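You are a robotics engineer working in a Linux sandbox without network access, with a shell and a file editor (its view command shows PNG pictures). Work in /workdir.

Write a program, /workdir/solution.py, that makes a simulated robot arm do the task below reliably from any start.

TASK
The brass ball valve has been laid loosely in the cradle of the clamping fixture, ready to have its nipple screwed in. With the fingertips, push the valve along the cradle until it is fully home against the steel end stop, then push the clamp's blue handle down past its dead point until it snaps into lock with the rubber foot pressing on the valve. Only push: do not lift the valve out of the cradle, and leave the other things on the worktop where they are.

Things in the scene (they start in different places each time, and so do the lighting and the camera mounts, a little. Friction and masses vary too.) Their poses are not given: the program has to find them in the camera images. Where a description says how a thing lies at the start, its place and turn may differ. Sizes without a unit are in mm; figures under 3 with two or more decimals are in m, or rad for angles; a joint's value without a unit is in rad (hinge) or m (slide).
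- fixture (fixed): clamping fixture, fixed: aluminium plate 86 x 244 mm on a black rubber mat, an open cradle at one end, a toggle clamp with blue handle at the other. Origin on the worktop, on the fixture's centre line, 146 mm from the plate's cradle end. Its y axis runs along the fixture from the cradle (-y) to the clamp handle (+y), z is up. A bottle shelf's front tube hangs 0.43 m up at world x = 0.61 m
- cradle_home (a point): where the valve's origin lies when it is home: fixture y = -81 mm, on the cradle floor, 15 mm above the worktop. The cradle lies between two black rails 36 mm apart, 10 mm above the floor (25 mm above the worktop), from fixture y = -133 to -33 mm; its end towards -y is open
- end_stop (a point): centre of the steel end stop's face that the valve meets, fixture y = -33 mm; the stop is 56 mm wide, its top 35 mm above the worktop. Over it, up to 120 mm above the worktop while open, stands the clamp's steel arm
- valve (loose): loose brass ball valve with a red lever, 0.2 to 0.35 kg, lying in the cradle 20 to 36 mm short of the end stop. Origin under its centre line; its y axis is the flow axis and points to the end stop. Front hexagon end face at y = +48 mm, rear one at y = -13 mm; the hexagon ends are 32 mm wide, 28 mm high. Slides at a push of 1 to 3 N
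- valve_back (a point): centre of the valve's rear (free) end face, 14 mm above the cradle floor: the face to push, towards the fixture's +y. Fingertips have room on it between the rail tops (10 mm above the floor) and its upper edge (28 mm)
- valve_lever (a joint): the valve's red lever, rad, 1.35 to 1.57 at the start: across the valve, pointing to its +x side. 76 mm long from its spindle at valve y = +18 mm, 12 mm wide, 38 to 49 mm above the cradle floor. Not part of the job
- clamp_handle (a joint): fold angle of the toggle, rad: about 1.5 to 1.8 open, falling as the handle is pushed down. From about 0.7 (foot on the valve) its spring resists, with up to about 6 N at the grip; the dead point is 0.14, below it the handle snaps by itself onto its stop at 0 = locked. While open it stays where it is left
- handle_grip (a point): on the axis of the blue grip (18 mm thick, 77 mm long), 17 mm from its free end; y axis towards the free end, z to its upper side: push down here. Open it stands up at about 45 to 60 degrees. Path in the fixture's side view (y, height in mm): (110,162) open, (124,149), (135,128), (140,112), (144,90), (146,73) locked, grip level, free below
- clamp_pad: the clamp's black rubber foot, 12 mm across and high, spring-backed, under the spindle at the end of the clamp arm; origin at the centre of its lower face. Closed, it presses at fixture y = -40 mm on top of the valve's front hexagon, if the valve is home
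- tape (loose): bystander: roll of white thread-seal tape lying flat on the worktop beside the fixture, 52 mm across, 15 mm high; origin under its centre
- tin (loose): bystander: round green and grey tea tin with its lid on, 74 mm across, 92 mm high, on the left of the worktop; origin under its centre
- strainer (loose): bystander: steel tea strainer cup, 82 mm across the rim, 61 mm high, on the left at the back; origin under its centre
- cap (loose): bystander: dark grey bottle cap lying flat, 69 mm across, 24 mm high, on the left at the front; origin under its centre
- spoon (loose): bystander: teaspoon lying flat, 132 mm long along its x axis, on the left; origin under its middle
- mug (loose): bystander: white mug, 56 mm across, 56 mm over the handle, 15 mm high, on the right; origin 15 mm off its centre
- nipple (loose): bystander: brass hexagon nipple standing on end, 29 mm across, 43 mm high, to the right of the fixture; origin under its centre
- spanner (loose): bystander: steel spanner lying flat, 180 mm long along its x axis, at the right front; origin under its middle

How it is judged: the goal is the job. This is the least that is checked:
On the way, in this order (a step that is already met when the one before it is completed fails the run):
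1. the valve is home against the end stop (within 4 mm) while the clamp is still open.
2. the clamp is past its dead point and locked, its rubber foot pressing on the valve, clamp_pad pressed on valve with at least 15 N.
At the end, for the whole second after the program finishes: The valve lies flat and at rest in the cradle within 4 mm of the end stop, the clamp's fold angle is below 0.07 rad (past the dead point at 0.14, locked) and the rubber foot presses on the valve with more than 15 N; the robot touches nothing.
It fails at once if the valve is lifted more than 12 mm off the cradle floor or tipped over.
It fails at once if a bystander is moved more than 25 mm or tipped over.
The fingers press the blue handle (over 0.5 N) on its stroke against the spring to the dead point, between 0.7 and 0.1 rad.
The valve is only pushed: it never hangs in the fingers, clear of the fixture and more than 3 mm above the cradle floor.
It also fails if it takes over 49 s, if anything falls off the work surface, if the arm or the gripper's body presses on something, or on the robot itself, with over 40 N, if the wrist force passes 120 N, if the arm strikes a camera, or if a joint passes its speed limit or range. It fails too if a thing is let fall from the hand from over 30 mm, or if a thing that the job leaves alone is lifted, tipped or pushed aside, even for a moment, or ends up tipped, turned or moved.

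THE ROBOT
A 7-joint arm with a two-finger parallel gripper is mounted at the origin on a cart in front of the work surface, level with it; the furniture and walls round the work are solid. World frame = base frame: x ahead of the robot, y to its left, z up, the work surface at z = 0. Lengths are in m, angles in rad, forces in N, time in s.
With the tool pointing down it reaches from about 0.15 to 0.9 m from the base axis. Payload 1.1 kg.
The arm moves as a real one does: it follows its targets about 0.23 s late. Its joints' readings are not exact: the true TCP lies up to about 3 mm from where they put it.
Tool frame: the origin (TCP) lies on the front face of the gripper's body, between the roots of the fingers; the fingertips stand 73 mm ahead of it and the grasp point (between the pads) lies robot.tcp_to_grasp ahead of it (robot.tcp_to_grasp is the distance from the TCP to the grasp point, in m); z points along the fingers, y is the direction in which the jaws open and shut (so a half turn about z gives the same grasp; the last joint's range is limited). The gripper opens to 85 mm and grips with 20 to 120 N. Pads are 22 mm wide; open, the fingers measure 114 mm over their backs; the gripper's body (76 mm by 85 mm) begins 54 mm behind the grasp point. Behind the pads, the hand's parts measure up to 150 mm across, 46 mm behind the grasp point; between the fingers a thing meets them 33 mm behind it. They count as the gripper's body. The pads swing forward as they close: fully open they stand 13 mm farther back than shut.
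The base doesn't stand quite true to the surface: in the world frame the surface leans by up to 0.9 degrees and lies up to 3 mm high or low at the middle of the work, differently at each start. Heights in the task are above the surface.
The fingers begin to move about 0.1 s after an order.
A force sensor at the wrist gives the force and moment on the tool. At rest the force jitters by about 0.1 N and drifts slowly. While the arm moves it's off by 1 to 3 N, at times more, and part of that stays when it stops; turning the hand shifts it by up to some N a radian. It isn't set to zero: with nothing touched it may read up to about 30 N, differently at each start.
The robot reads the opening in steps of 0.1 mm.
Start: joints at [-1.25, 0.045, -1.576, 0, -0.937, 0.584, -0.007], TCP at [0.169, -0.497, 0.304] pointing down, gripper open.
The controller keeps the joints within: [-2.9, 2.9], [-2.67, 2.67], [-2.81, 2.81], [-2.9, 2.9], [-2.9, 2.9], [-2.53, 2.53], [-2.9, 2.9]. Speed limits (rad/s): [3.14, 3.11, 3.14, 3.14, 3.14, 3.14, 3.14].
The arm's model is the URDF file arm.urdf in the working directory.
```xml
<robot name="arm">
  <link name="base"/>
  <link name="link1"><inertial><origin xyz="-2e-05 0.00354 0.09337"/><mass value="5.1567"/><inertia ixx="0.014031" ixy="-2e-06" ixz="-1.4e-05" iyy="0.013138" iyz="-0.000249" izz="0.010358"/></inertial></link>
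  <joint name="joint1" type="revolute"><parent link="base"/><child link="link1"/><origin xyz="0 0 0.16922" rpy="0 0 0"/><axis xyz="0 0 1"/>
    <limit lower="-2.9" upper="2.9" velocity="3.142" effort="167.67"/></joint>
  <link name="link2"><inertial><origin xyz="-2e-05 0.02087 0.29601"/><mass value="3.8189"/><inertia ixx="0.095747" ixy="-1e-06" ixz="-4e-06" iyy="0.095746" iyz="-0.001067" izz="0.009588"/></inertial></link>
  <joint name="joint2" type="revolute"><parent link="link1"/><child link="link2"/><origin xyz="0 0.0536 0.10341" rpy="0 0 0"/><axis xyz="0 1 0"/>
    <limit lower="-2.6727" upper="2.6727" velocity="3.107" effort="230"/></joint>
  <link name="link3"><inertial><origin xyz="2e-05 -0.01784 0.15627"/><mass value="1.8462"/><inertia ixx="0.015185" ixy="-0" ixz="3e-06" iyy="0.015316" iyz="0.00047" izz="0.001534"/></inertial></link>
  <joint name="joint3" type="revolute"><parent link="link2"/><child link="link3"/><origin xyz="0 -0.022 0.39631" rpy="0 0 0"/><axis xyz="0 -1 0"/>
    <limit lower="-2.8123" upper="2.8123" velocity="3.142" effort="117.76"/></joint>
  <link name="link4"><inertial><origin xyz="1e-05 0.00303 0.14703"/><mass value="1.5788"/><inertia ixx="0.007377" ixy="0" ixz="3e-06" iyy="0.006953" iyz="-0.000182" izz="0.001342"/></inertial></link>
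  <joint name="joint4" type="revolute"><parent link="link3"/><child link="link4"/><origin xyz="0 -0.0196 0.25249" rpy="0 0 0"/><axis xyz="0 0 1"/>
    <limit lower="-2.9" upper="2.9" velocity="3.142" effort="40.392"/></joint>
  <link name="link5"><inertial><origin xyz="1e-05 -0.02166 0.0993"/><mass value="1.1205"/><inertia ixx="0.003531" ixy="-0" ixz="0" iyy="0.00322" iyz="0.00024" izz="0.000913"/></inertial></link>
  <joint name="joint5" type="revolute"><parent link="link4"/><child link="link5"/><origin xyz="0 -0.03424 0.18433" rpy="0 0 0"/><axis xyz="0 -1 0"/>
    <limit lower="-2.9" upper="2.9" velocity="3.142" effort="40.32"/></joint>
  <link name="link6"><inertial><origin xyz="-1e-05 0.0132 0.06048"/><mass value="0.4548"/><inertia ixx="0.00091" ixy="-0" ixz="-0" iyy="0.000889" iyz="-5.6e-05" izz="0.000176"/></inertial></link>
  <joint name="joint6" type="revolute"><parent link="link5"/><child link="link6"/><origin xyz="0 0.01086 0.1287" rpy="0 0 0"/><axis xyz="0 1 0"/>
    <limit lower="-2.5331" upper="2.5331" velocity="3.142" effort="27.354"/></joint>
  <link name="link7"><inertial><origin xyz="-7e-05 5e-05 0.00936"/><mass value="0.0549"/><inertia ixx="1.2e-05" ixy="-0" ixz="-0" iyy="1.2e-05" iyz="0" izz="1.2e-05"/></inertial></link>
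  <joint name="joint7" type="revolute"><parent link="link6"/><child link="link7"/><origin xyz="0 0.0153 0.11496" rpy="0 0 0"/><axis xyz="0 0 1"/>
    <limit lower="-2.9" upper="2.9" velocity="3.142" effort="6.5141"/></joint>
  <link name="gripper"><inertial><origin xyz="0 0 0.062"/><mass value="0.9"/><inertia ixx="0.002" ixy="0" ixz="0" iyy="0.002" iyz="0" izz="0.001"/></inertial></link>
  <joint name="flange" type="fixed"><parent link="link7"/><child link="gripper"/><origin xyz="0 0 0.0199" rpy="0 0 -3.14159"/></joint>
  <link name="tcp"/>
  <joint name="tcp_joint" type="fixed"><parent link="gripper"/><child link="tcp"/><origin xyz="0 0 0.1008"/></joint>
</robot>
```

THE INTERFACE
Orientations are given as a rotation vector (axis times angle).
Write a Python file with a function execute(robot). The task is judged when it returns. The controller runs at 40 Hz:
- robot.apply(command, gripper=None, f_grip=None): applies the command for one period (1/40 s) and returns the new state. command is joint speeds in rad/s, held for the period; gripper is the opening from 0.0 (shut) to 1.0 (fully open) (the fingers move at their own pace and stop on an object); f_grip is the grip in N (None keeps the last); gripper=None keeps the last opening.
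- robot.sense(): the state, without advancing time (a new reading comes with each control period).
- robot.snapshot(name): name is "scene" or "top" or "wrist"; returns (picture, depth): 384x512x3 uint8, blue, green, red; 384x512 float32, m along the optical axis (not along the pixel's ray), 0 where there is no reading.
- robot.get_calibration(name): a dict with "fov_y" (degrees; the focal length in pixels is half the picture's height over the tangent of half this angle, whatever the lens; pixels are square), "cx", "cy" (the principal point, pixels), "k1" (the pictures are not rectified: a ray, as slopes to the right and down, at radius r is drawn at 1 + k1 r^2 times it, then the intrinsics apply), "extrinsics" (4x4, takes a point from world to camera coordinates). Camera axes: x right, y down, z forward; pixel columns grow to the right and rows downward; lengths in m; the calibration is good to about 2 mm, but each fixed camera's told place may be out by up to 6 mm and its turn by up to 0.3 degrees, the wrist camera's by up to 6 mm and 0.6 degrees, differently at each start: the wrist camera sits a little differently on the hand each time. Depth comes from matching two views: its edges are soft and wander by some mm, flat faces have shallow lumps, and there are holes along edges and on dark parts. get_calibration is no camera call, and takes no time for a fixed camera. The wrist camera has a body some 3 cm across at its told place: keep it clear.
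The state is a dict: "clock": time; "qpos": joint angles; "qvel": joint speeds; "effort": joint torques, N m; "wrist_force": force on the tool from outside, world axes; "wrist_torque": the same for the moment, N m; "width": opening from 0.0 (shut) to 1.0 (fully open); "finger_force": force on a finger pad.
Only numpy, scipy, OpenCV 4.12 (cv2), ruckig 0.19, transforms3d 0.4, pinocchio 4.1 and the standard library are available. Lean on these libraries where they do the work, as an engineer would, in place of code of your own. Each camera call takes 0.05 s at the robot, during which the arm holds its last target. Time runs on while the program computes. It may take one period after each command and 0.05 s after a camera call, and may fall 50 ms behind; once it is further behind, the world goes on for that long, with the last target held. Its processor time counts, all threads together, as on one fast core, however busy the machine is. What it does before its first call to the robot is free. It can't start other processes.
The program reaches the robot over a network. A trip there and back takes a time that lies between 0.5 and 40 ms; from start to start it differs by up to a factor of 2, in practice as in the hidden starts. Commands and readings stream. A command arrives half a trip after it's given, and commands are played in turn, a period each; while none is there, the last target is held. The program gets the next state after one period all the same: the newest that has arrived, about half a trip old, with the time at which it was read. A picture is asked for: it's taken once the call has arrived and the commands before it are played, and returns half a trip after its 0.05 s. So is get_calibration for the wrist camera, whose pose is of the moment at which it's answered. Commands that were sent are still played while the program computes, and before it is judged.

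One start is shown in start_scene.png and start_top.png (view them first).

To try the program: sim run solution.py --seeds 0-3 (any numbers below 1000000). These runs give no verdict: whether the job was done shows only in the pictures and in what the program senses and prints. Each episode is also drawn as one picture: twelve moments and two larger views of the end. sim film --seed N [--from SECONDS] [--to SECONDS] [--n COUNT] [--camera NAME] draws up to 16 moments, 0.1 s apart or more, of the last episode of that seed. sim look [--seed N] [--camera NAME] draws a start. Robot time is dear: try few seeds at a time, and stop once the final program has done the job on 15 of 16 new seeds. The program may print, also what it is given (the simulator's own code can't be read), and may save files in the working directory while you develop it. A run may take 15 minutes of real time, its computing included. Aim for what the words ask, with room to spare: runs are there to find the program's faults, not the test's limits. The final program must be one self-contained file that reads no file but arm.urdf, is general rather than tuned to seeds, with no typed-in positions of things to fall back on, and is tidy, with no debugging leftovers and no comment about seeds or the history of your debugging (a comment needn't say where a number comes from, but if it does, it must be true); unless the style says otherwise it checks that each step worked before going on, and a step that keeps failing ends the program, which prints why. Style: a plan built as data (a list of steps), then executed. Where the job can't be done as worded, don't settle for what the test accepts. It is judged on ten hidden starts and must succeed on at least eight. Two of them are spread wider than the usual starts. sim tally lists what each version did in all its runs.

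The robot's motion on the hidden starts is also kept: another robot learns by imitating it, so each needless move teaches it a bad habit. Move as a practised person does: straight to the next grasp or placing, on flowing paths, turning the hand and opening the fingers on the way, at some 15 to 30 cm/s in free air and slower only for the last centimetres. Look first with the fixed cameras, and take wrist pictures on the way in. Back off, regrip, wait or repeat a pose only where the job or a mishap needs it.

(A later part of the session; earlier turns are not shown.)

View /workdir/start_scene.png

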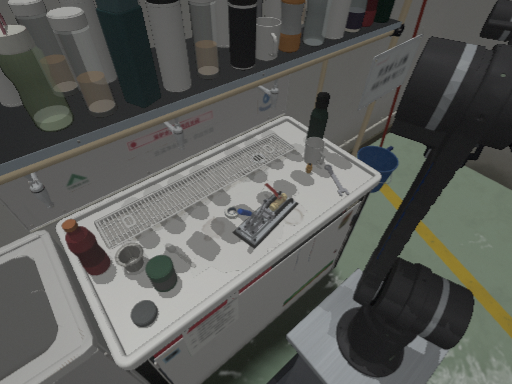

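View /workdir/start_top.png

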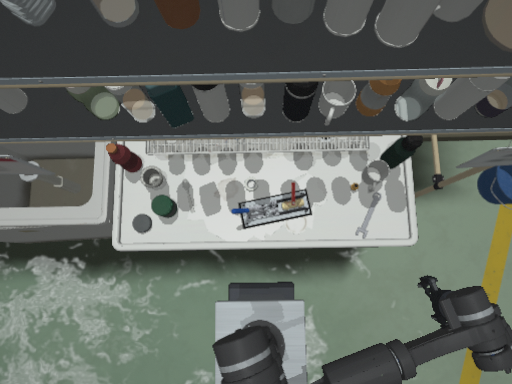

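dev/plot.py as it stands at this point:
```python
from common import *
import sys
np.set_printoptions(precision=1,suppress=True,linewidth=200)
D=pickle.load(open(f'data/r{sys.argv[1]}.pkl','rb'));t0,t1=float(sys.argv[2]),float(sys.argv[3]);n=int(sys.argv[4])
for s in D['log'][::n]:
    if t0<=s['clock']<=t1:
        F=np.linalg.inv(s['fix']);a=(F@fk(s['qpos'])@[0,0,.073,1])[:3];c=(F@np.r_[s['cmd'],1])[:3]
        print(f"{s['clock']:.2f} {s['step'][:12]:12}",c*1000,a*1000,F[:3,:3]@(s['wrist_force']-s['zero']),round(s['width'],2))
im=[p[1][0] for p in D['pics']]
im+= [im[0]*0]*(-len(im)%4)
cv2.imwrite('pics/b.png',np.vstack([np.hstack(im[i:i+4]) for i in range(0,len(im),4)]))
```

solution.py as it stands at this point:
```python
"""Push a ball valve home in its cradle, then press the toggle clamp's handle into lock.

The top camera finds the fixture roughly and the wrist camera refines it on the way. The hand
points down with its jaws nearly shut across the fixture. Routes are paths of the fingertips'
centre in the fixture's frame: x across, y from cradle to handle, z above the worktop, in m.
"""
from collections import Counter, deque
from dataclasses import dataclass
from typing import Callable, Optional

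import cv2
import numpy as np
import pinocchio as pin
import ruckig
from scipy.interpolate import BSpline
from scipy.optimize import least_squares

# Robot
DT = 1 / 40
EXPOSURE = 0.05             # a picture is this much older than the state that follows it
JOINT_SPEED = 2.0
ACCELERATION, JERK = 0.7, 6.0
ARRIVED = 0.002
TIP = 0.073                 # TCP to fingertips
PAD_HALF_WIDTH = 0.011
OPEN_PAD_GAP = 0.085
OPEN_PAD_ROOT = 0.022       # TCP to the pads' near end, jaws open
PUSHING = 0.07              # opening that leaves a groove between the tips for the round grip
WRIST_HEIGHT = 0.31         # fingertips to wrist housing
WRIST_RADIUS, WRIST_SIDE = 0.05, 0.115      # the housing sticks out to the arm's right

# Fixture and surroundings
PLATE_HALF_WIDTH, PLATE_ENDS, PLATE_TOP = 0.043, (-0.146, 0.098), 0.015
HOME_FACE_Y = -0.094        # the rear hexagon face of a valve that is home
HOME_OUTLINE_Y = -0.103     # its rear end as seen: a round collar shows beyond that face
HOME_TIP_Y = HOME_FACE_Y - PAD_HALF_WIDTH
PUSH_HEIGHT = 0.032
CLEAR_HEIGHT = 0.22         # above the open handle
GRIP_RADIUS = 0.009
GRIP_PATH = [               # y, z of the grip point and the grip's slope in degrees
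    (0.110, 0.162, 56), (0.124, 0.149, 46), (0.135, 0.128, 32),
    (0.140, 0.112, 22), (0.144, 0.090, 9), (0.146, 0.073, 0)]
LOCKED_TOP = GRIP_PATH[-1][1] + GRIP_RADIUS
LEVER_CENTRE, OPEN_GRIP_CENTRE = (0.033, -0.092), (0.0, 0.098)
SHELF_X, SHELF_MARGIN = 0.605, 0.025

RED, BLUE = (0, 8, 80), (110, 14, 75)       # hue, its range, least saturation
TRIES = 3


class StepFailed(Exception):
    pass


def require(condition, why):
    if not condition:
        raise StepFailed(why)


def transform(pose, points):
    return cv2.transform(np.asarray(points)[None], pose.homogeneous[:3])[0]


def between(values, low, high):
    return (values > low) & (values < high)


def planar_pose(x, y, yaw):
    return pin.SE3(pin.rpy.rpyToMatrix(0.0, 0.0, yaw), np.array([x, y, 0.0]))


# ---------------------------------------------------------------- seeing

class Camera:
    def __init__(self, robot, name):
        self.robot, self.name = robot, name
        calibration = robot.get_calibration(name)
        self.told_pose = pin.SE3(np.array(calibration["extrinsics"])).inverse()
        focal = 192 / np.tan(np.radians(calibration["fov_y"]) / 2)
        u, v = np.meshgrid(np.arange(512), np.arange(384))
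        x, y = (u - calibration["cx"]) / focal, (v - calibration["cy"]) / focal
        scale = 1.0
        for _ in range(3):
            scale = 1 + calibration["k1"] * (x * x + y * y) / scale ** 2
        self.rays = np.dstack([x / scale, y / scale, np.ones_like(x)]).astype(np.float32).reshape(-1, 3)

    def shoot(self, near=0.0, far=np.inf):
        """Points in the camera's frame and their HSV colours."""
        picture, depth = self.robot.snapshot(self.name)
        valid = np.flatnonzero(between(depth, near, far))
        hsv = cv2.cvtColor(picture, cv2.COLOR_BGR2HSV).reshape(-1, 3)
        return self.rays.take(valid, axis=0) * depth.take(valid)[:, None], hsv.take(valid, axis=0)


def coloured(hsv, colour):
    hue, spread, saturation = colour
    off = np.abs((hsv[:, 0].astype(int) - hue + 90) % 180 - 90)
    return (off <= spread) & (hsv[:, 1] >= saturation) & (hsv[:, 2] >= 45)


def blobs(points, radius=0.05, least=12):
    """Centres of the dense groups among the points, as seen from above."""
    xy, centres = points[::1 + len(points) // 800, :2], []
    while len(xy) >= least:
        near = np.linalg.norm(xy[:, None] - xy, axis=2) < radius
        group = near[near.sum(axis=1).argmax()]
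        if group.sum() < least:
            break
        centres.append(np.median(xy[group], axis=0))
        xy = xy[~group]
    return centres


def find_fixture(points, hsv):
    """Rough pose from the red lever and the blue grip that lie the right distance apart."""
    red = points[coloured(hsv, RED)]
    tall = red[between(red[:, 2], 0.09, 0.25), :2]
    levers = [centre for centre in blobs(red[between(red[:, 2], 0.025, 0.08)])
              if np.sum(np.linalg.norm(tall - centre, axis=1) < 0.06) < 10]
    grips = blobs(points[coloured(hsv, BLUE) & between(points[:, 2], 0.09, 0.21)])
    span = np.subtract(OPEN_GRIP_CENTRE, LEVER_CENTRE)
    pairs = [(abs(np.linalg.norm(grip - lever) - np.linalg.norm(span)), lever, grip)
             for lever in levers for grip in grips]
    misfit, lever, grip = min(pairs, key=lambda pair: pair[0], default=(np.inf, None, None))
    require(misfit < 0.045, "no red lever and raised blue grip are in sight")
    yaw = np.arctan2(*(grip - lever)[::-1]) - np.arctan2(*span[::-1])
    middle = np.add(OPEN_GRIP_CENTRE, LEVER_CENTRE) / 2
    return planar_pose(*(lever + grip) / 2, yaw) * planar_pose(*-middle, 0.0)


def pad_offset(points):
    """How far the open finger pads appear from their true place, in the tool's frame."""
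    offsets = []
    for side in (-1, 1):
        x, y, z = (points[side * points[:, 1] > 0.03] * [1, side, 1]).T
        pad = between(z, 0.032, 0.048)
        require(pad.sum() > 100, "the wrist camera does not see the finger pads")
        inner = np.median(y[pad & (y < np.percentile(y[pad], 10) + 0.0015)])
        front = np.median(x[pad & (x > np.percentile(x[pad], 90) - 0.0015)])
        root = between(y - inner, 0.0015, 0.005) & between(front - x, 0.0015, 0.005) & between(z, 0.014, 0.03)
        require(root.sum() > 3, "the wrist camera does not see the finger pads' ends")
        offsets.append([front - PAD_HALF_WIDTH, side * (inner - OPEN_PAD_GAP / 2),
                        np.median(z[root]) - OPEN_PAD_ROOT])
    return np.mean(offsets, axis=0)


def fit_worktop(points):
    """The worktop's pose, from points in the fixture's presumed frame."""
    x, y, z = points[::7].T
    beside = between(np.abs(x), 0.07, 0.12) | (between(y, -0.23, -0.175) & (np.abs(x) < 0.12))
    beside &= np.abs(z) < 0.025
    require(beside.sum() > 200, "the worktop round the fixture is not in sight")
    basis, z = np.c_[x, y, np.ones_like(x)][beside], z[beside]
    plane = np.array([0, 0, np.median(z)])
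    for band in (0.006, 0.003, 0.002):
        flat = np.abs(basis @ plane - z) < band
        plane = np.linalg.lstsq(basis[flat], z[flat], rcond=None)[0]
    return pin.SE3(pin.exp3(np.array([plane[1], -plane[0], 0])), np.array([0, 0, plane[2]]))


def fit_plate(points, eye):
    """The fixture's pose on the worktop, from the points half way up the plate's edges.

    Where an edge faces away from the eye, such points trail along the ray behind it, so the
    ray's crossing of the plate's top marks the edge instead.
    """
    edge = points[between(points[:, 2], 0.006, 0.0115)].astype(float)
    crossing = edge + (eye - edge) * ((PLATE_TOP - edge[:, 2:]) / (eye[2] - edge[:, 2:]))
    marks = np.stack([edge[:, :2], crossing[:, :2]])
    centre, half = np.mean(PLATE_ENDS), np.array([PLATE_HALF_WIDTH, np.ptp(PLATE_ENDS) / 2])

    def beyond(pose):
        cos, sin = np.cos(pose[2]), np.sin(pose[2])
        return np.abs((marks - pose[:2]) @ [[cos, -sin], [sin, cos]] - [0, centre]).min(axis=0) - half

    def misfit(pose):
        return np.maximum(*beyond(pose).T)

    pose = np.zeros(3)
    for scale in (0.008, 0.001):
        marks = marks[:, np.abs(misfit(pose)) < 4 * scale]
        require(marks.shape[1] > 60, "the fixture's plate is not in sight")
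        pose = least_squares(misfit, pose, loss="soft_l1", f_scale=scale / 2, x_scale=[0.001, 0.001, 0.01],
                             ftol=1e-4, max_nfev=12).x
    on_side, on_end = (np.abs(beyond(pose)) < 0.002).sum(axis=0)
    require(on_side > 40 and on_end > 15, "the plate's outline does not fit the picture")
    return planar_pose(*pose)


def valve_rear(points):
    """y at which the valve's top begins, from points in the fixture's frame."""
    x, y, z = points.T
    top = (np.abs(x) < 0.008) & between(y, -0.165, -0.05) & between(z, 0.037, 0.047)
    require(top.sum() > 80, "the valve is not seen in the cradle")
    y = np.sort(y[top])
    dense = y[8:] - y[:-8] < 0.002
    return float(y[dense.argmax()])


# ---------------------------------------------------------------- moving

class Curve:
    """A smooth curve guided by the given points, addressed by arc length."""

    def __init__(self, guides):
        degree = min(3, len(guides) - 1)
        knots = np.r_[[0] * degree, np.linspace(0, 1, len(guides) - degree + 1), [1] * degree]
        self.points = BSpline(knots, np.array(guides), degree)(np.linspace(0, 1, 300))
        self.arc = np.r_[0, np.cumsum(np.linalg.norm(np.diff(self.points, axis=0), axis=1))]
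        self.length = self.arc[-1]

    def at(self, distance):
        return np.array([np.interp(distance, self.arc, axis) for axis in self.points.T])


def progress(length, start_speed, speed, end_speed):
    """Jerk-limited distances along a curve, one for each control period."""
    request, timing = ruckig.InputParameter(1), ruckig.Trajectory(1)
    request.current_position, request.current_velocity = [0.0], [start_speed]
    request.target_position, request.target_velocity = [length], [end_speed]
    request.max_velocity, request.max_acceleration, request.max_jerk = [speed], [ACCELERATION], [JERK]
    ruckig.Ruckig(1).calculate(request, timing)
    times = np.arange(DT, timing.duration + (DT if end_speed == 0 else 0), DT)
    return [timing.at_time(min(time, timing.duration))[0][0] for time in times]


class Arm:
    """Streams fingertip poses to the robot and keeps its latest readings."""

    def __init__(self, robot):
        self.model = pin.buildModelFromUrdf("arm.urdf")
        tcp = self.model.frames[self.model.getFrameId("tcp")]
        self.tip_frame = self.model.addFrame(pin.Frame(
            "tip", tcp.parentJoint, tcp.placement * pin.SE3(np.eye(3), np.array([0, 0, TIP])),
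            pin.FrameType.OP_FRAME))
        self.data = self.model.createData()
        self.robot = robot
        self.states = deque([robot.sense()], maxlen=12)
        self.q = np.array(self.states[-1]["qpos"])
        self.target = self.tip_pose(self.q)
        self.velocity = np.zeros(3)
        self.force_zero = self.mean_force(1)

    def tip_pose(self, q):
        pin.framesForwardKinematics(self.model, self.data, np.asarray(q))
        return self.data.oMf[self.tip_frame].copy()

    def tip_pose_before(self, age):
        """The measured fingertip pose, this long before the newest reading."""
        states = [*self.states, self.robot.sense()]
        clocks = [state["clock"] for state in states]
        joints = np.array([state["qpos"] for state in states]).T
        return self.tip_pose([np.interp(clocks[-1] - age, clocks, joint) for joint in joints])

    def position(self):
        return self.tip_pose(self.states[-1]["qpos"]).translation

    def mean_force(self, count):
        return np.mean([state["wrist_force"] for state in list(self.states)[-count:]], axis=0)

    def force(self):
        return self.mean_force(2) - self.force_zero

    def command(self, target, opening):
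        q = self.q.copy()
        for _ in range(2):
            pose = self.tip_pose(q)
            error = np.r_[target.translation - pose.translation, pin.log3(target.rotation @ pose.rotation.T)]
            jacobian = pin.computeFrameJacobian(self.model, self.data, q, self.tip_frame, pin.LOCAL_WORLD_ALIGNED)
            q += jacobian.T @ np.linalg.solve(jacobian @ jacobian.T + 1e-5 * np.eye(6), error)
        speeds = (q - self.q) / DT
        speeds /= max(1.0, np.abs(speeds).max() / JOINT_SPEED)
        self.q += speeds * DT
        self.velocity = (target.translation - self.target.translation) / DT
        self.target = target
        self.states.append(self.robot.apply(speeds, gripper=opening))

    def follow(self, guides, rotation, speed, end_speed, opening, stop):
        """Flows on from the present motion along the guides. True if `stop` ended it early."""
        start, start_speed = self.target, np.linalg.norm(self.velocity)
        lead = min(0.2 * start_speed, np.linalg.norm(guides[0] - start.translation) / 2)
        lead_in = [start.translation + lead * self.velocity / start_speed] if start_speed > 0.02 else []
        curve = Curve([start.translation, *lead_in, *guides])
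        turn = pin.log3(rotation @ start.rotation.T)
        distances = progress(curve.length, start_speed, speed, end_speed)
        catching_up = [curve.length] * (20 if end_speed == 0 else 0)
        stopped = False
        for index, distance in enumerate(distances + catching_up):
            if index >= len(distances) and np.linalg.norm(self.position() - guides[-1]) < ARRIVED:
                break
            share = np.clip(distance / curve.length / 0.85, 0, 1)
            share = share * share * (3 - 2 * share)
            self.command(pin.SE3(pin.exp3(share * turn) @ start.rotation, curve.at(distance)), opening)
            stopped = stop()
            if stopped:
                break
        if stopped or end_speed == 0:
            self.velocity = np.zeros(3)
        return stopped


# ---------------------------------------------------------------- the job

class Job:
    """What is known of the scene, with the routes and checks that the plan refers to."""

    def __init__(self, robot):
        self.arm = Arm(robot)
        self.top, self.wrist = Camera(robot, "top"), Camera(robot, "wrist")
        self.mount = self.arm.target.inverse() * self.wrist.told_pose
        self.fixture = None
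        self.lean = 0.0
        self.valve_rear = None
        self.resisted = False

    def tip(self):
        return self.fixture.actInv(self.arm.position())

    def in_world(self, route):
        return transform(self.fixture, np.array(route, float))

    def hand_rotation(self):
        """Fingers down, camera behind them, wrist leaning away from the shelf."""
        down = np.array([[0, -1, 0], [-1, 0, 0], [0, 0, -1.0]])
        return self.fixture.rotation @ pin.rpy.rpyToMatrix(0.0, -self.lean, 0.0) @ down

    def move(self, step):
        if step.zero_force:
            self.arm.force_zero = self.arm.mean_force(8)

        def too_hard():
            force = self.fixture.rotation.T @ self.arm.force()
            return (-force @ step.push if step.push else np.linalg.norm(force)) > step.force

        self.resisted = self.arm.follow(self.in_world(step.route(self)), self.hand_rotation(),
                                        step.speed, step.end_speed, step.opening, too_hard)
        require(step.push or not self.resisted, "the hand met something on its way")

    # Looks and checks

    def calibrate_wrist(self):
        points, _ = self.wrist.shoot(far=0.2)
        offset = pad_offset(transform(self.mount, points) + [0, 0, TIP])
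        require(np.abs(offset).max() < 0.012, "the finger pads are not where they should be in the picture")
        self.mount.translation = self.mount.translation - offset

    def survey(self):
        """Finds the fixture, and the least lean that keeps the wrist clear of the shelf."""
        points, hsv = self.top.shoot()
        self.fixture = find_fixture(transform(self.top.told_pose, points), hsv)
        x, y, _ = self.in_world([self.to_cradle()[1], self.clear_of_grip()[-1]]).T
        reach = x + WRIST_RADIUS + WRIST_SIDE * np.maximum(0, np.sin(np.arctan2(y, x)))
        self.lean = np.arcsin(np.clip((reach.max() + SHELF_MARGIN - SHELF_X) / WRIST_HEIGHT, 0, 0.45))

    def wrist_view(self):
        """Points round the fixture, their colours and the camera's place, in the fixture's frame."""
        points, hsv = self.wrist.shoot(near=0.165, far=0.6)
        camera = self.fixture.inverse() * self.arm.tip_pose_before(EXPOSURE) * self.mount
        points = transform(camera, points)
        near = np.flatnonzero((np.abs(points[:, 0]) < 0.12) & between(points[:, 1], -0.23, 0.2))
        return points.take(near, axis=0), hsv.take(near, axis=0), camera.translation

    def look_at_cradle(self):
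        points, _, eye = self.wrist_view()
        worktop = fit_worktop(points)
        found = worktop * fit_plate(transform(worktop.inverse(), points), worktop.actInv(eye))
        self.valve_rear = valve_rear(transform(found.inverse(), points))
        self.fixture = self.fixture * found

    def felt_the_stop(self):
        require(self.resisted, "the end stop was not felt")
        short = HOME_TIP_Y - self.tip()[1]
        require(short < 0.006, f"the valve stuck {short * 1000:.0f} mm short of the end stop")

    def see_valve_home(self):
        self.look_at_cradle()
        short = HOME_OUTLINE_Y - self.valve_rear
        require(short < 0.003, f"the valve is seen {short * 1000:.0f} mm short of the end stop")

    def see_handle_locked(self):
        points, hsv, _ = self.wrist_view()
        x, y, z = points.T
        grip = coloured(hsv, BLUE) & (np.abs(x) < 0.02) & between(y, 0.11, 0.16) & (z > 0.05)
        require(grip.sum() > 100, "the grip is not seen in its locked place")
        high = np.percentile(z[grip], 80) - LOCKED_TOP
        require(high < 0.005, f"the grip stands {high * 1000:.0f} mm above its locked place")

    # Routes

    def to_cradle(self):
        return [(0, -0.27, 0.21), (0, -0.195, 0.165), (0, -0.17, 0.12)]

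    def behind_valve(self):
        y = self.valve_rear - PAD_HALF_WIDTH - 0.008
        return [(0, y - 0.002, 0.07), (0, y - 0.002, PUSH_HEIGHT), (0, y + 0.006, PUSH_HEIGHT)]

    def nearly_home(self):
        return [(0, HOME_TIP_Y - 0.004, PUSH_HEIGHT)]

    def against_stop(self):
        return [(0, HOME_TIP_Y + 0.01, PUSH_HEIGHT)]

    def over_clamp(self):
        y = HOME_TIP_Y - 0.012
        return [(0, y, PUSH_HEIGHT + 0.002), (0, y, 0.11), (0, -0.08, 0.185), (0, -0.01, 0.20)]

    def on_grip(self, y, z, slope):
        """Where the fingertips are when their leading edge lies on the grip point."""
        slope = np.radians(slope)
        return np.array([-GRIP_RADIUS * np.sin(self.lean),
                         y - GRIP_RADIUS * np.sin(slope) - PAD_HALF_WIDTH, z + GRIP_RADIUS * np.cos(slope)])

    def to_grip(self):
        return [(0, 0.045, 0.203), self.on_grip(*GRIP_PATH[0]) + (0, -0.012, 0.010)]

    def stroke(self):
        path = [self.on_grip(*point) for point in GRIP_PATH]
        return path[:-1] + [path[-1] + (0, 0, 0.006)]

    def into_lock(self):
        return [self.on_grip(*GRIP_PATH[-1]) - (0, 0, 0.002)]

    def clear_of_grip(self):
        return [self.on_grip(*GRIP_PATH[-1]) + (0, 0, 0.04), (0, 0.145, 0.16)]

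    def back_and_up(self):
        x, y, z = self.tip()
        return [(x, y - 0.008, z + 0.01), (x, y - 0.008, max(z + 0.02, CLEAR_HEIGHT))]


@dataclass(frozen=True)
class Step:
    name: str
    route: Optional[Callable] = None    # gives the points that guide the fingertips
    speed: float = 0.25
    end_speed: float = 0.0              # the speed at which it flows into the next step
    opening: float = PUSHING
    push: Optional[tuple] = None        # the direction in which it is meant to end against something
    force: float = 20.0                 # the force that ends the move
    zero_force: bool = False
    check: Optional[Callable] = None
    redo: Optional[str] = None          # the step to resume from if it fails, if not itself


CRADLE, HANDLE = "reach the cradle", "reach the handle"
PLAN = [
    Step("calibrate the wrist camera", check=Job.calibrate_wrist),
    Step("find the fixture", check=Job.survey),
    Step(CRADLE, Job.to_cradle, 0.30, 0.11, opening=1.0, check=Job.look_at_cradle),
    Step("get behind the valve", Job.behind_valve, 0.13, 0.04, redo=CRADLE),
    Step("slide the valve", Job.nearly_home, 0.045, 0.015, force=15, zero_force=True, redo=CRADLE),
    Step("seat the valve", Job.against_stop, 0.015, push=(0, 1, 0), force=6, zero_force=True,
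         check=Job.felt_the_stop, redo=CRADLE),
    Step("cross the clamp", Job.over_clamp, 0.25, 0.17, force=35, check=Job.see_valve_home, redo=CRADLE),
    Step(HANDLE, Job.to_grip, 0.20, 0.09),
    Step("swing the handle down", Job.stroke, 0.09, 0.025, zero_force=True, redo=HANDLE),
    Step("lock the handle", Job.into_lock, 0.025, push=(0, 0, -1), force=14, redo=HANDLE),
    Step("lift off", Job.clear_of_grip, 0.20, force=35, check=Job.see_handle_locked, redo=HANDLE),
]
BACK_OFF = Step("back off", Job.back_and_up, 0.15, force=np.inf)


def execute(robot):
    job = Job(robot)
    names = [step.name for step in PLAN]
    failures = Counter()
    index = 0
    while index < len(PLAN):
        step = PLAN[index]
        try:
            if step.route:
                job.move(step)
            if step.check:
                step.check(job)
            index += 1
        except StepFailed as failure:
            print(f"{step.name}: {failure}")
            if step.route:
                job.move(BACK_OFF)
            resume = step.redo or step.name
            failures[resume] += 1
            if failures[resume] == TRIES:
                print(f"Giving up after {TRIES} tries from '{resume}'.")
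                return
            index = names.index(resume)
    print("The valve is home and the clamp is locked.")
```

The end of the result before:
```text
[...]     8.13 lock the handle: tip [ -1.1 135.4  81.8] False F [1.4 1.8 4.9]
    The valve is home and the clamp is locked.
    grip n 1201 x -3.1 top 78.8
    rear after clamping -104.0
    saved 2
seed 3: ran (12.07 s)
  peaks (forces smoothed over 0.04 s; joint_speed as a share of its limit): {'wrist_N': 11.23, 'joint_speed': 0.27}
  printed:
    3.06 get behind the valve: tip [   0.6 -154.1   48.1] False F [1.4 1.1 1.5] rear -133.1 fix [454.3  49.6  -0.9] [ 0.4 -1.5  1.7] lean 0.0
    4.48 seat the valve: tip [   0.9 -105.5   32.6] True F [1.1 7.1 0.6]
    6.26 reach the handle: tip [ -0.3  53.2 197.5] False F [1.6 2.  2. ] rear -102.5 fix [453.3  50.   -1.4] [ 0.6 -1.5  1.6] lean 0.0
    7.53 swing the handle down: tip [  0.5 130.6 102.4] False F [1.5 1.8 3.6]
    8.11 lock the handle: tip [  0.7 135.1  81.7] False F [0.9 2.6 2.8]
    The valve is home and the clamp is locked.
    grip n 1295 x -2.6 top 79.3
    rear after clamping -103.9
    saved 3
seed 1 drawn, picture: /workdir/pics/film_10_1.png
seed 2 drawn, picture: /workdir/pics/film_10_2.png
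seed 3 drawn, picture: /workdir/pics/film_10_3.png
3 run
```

```bash
cd /workdir; python - <<'E'
s=open('solution.py').read()
def rep(a,b):
    global s
    assert s.count(a)==1,a
    s=s.replace(a,b)
rep("1e-5 * np.eye(6), error)\n","1e-5 * np.eye(6), error)\n            q = np.clip(q, self.model.lowerPositionLimit + JOINT_MARGIN, self.model.upperPositionLimit - JOINT_MARGIN)\n")
rep("JOINT_SPEED = 2.0\n","JOINT_SPEED, JOINT_MARGIN = 2.0, 0.08\n")
rep("0.605, 0.025","0.605, 0.03")
rep("high < 0.005","high < 0.003")
rep("- (0, 0, 0.002)]","- (0, 0, 0.003)]")
open('solution.py','w').write(s)
E
python dev/kin.py | sed -n '7p;10p'
sim film --seed 2 --from 2.2 --to 8.6 --n 16 --camera wrist
cat solution.py dev/tail.py > dev/fault.py; cat >> dev/fault.py <<'E'
import dataclasses
def once(name,bad):
    i=[s.name for s in PLAN].index(name);good=PLAN[i].route;n=[0]
    def r(j):
        n[0]+=1
        return bad(j) if n[0]==1 else good(j)
    PLAN[i]=dataclasses.replace(PLAN[i],route=r)
once('slide the valve',lambda j:[(0,-.118,PUSH_HEIGHT)]);once('seat the valve',lambda j:[(0,-.113,PUSH_HEIGHT)])
once('swing the handle down',lambda j:j.stroke()[:4]);once('lock the handle',lambda j:[j.stroke()[3]-(0,0,.008)])
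E
sim run dev/fault.py --seeds 15
```

```text
0.53 -0.14 -28 lean 14 clear 20 look [  -3.87 -203.3   149.19] qmax [1.25 0.17 2.   0.15 0.94 0.58 2.17] 1.58 9.4
0.53 0.22 -28 lean 25 clear 14 look [   3.53 -204.44  146.48] qmax [1.25 0.64 2.3  0.55 1.03 0.93 2.82] 2.0 10.3
picture: /workdir/pics/part_0_2.png
seed 15: ran (21.12 s)
  peaks (forces smoothed over 0.04 s; joint_speed as a share of its limit): {'wrist_N': 12.5, 'joint_speed': 0.37}
  printed:
    3.38 get behind the valve: tip [-1.000e-01 -1.578e+02  4.770e+01] False F [1.2 1.5 1.3] rear -137.4 fix [492.4 185.    4.1] [  1.4  -0.5 -12.1] lean 9.6
    4.61 seat the valve: tip [   0.7 -114.5   32.6] False F [0.5 0.5 0.6]
    seat the valve: the end stop was not felt
    8.31 get behind the valve: tip [   0.7 -132.6   48.5] False F [1.8 1.5 2.1] rear -110.7 fix [492.2 185.    3.9] [  1.4  -0.4 -12.2] lean 9.6
    9.16 seat the valve: tip [   0.7 -106.6   32.4] True F [1.2 7.3 1.4]
    10.93 reach the handle: tip [-1.000e-01  5.170e+01  1.941e+02] False F [1.  1.  2.1] rear -102.5 fix [491.  185.9   1.8] [  1.5  -0.5 -12. ] lean 9.6
    11.83 swing the handle down: tip [ -1.1 119.5 133.4] False F [1.1 1.8 1.8]
    12.71 lock the handle: tip [ -0.6 126.6 113.8] False F [1.3 1.1 2.5]
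    lift off: the grip stands 34 mm above its locked place
    15.31 reach the handle: tip [  0.4  81.5 201. ] False F [1.6 1.2 0.9] rear -102.5 fix [491.  185.9   1.8] [  1.5  -0.5 -12. ] lean 9.6
    16.58 swing the handle down: tip [  0.7 133.  104.6] False F [1.3 1.7 4.1]
    17.16 lock the handle: tip [ -1.4 135.2  80.9] False F [1.1 1.4 4.1]
    The valve is home and the clamp is locked.
    grip n 1272 x -2.7 top 77.6
    rear after clamping -103.5
    saved 4
seed 15 drawn, picture: /workdir/pics/film_11_15.png
1 run
```

View /workdir/pics/part_0_2.png

View /workdir/pics/film_11_15.png

```bash
cd /workdir; python dev/plot.py 3 3.9 5.2 2; python dev/plot.py 3 7.3 8.8 2;  python dev/plot.py 4 13.5 15.6 4
```

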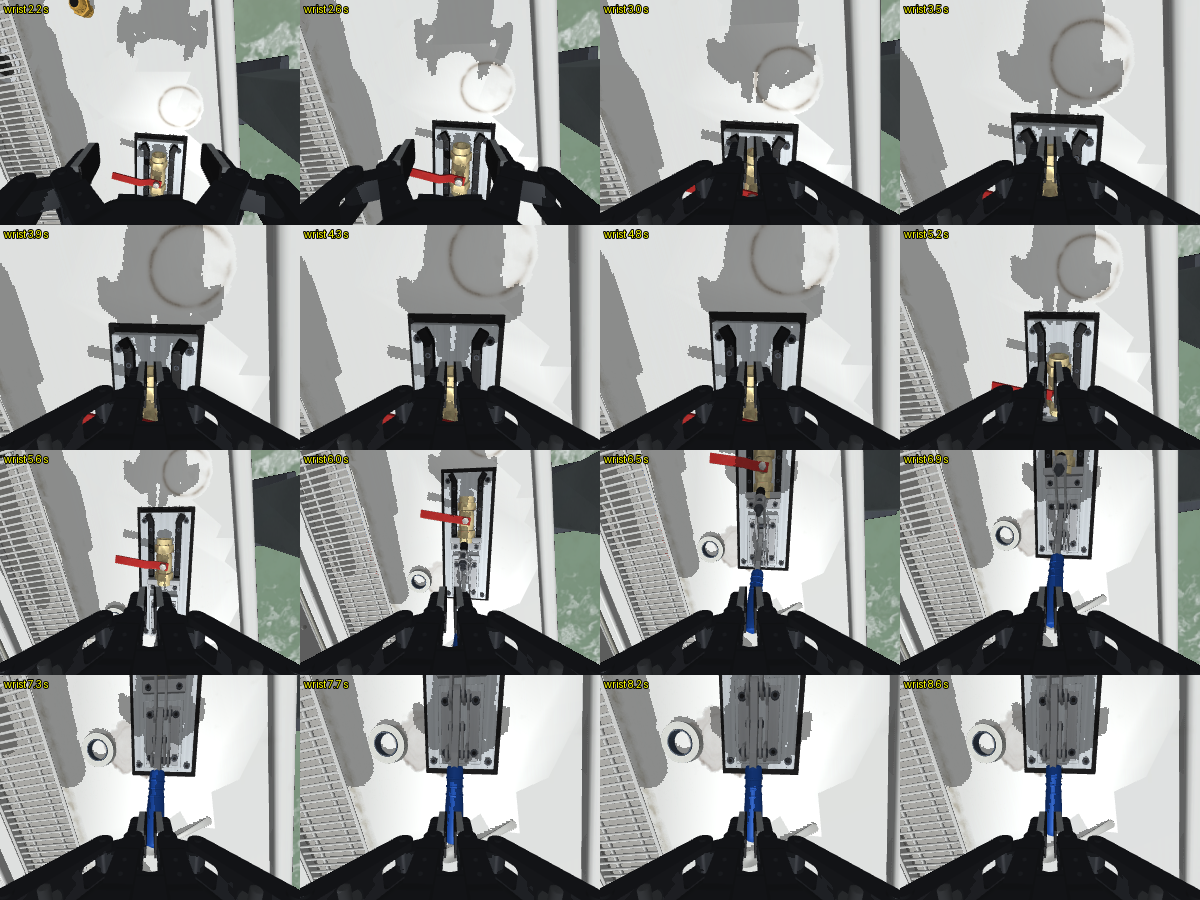

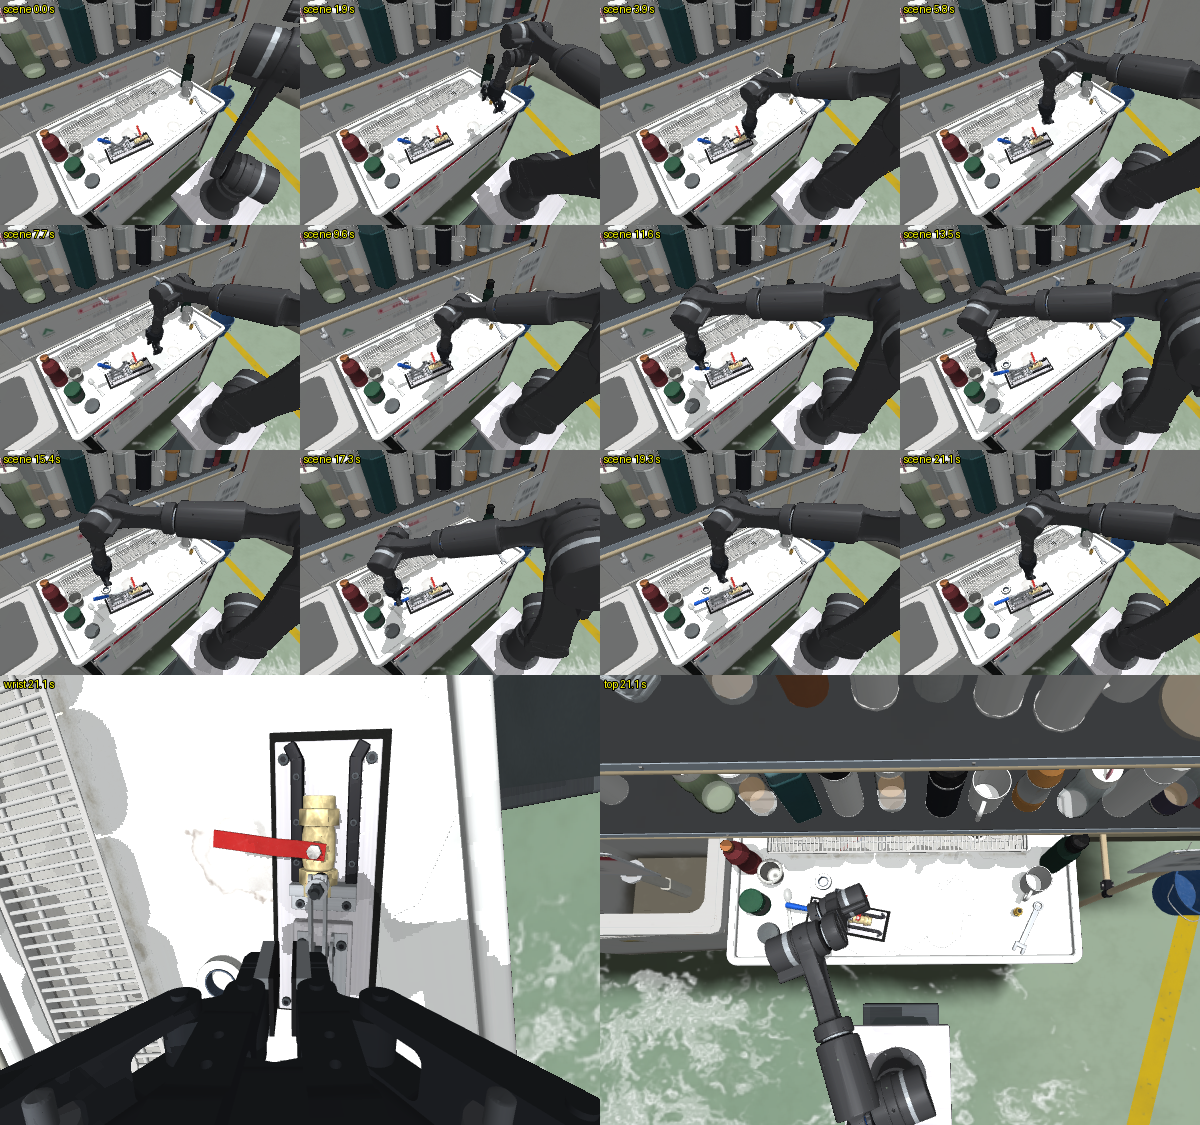

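```text
3.93 slide the va [  -0.  -109.1   32. ] [   1.5 -116.7   31.8] [0.6 0.3 0.4] 0.07
3.98 seat the val [  -0.  -108.4   32. ] [   1.7 -114.6   32.1] [ 0.1 -0.6  0.2] 0.07
4.03 seat the val [  -0.  -107.6   32. ] [   1.7 -112.7   32.3] [ 0.2 -0.6  0. ] 0.07
4.08 seat the val [  -0.  -106.9   32. ] [   1.5 -111.2   32.4] [-0.4 -0.1  0.3] 0.07
4.13 seat the val [  -0.  -106.1   32. ] [   1.3 -109.9   32.5] [ 0.1 -0.5 -0.1] 0.07
4.18 seat the val [  -0.  -105.4   32. ] [   1.2 -108.8   32.5] [ 0.2 -0.1 -0.6] 0.07
4.23 seat the val [  -0.  -104.6   32. ] [   1.1 -107.8   32.5] [ 0.2 -0.2  0. ] 0.07
4.28 seat the val [  -0.  -103.9   32. ] [   1.  -107.    32.5] [-0.  -0.   0.1] 0.07
4.33 seat the val [  -0.  -103.1   32. ] [   1.  -106.3   32.5] [-0.6 -0.7 -0.4] 0.07
4.38 seat the val [  -0.  -102.4   32. ] [   0.9 -105.6   32.5] [-0.4 -0.9  0.1] 0.07
4.43 seat the val [  -0.  -101.6   32. ] [   0.9 -105.6   32.6] [-0.8 -3.9 -0. ] 0.07
4.48 seat the val [  -0.  -100.9   32. ] [   0.9 -105.5   32.6] [-0.8 -7.1  0.4] 0.07
4.53 cross the cl [  -0. -101.   32.] [   0.9 -105.5   32.7] [-1.4 -9.2  0.5] 0.07
4.58 cross the cl [  -0.  -101.9   32.2] [   1.  -105.4   32.8] [ -1.3 -10.9   0.9] 0.07
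4.63 cross the cl [  -0.  -104.1   33. ] [   1.  -105.4   32.9] [ -1.4 -11.5   0.6] 0.07
4.68 cross the cl [  -0.  -107.3   35.4] [   1.  -105.4   32.9] [ -1.1 -10.7   0.7] 0.07
4.73 cross the cl [  -0.  -110.4   40.4] [   1.  -105.4   33.1] [ -0.9 -10.4   0.3] 0.07
4.78 cross the cl [  -0.  -112.6   47.6] [   0.7 -105.6   33.4] [ 0.5 -1.5 -0.9] 0.07
4.83 cross the cl [  -0.  -113.8   56.8] [  -0.3 -106.    34.4] [ 0.2  1.  -0.6] 0.07
4.88 cross the cl [  -0.  -113.9   67.8] [  -2.2 -106.8   36.7] [-0.5  1.  -0.8] 0.07
4.93 cross the cl [  -0.  -113.1   79.9] [  -3.1 -108.2   41.5] [-0.4  0.4 -1.4] 0.07
4.98 cross the cl [  -0.  -111.4   92.3] [  -2.6 -109.9   48.7] [-0.6  0.2 -1. ] 0.07
5.03 cross the cl [  -0.  -109.   104.6] [  -1.6 -111.    57.9] [ 0.4 -0.1 -1.4] 0.07
5.08 cross the cl [   0.  -105.9  116.7] [  -0.5 -111.5   68.4] [ 0.5 -1.3  0.2] 0.07
5.13 cross the cl [  -0.  -102.1  128.6] [   0.4 -111.3   79.7] [ 1.1 -0.1 -0.1] 0.07
5.18 cross the cl [ -0.  -97.3 140.1] [   1.  -110.8   91.4] [-0.5 -1.1  0.5] 0.07
7.33 swing the ha [ -0.  131.3 100.1] [  0.5 125.3 118.8] [-0.9 -0.4  0.3] 0.07
7.38 swing the ha [ -0.  132.6  95.8] [  0.5 126.7 114.6] [-0.4 -0.3  1.1] 0.07
7.43 swing the ha [ -0.  133.7  92.2] [  0.5 128.1 110.5] [-0.3 -0.4  2.3] 0.07
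7.48 swing the ha [  0.  134.4  89.8] [  0.5 129.4 106.4] [-0.5 -0.9  3.6] 0.07
7.53 swing the ha [  0.  134.9  88.4] [  0.5 130.6 102.4] [ 0.3 -1.8  3.2] 0.07
7.58 lock the han [  0.  135.2  87.1] [  0.4 131.6  98.6] [-0.5 -2.2  2.5] 0.07
7.63 lock the han [ -0.  135.4  86. ] [  0.3 132.4  95.4] [-0.  -1.7  1.5] 0.07
7.68 lock the han [ -0.  135.5  84.7] [  0.2 133.1  92.7] [-0.9 -1.7  1.3] 0.07
7.73 lock the han [ -0.  135.5  83.5] [  0.3 133.8  90.6] [-0.2 -1.1  0.6] 0.07
7.78 lock the han [ -0.  135.4  82.2] [  0.6 134.4  88.9] [-0.4 -0.4 -0.2] 0.07
7.83 lock the han [ -0.  135.2  81. ] [  0.9 134.9  87.4] [ 0.5 -0.1 -0.6] 0.07
7.88 lock the han [  0.  135.   80.2] [  1.1 135.2  86.1] [0.4 0.1 0.1] 0.07
7.93 lock the han [  0. 135.  80.] [  1.1 135.3  84.8] [0.1 0.4 0. ] 0.07
7.98 lock the han [  0. 135.  80.] [  1.  135.2  83.6] [-0.2  0.3 -0.4] 0.07
8.03 lock the han [  0. 135.  80.] [  0.8 135.2  82.6] [ 0.1 -0.  -0.3] 0.07
8.08 lock the han [  0. 135.  80.] [  0.7 135.1  81.9] [ 0.4  0.1 -0.5] 0.07
8.13 lift off     [  0. 135.  80.] [  0.7 135.1  81.5] [-0.1 -0.1 -0.4] 0.07
8.18 lift off     [  0.  135.   80.4] [  0.7 135.1  81.2] [ 0.2 -0.3 -0.5] 0.07
8.23 lift off     [  0. 135.  82.] [  0.7 135.1  81.1] [ 0.2  0.3 -0.6] 0.07
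8.28 lift off     [  0.  135.   85.2] [  0.7 135.2  81.1] [ 0.4  0.4 -0.4] 0.07
8.33 lift off     [ -0.  135.1  90.1] [  0.7 135.1  81.1] [ 0.4  0.1 -0.6] 0.07
8.38 lift off     [  0.  135.4  96.8] [  0.7 135.1  81.1] [ 0.   0.  -0.4] 0.07
8.43 lift off     [  0.  135.9 105.2] [  0.4 135.   81.5] [ 0.8  0.1 -0.8] 0.07
8.48 lift off     [  0.  136.8 114.7] [ -1.3 134.4  83.7] [ 0.2  0.2 -1.4] 0.07
8.53 lift off     [  0.  138.  124.6] [ -2.1 134.1  88.5] [ 0.1 -0.4 -1.5] 0.07
8.58 lift off     [  0.  139.4 134.2] [ -1.7 134.6  95.5] [ 0.6  0.1 -0.7] 0.07
8.63 lift off     [ -0.  141.  142.6] [ -0.7 135.5 104.1] [ 0.1  0.6 -0.7] 0.07
8.68 lift off     [  0.  142.4 149.4] [  0.3 136.8 113.5] [0.7 0.2 0.2] 0.07
8.73 lift off     [  0.  143.6 154.5] [  1.1 138.2 122.8] [ 0.3  0.7 -1.2] 0.07
8.78 lift off     [  0.  144.4 157.8] [  1.6 139.7 131.6] [-0.4  0.5 -0.1] 0.07
13.58 lift off     [  0. 145. 160.] [  0.9 144.4 158.1] [-0.9 -0.4 -0.4] 0.07
13.73 back off     [  0.  144.7 160.3] [  0.4 144.8 159.6] [-0.8 -0.2 -0.6] 0.07
13.83 back off     [  0.3 142.3 164.3] [  0.3 144.8 160.1] [-0.1 -0.5 -0.2] 0.07
13.93 back off     [  0.5 139.3 175.4] [ -0.3 144.4 161.7] [-0.5  0.5 -0.4] 0.07
14.03 back off     [  0.7 137.5 190.1] [ -1.1 143.  166.9] [-0.8  0.4 -1.1] 0.07
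14.13 back off     [  0.8 136.7 204.8] [ -0.5 140.9 177.3] [-0.3  0.6 -1.4] 0.07
14.23 back off     [  0.8 136.6 215.6] [  0.5 139.3 190.7] [ 0.  -0.5  0.5] 0.07
14.33 back off     [  0.8 136.5 219.7] [  1.3 138.5 203.7] [1.  0.1 0.2] 0.07
14.43 back off     [  0.8 136.5 220. ] [  1.6 138.  213.1] [-0.4  0.7  0.9] 0.07
14.53 back off     [  0.8 136.5 220. ] [  1.5 137.5 217.6] [-0.5 -0.3  0.3] 0.07
14.63 reach the ha [  0.8 136.4 220. ] [  1.1 137.  219.1] [-0.2 -0.1 -0.2] 0.07
14.73 reach the ha [  0.8 133.3 219.4] [  1.  136.7 219.6] [-0.5 -0.4 -0.2] 0.07
14.83 reach the ha [  0.7 123.5 217.4] [  1.3 136.  220.6] [-0.3  0.3 -0. ] 0.07
14.93 reach the ha [  0.5 107.4 213.5] [  1.9 132.2 222. ] [-0.   0.1  0.6] 0.07
15.03 reach the ha [  0.2  88.5 207.3] [  1.8 122.2 219.4] [ 0.1  0.7 -0.1] 0.07
15.13 reach the ha [ -0.4  72.4 196.8] [  1.3 107.1 214.5] [0.6 0.8 0.2] 0.07
15.23 reach the ha [ -1.1  73.  183.2] [  1.2  90.9 208.1] [-0.8 -0.2  0.5] 0.07
15.33 swing the ha [ -1.5  80.1 176.5] [ -0.1  79.3 198.2] [ 0.3 -1.   0.4] 0.07
15.43 swing the ha [ -1.6  86.9 170.8] [ -1.   77.1 189.4] [-0.3 -1.2  1.2] 0.07
15.53 swing the ha [ -1.5  94.  165.2] [ -0.2  81.  182.7] [-1.2 -0.7  0.3] 0.07
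```

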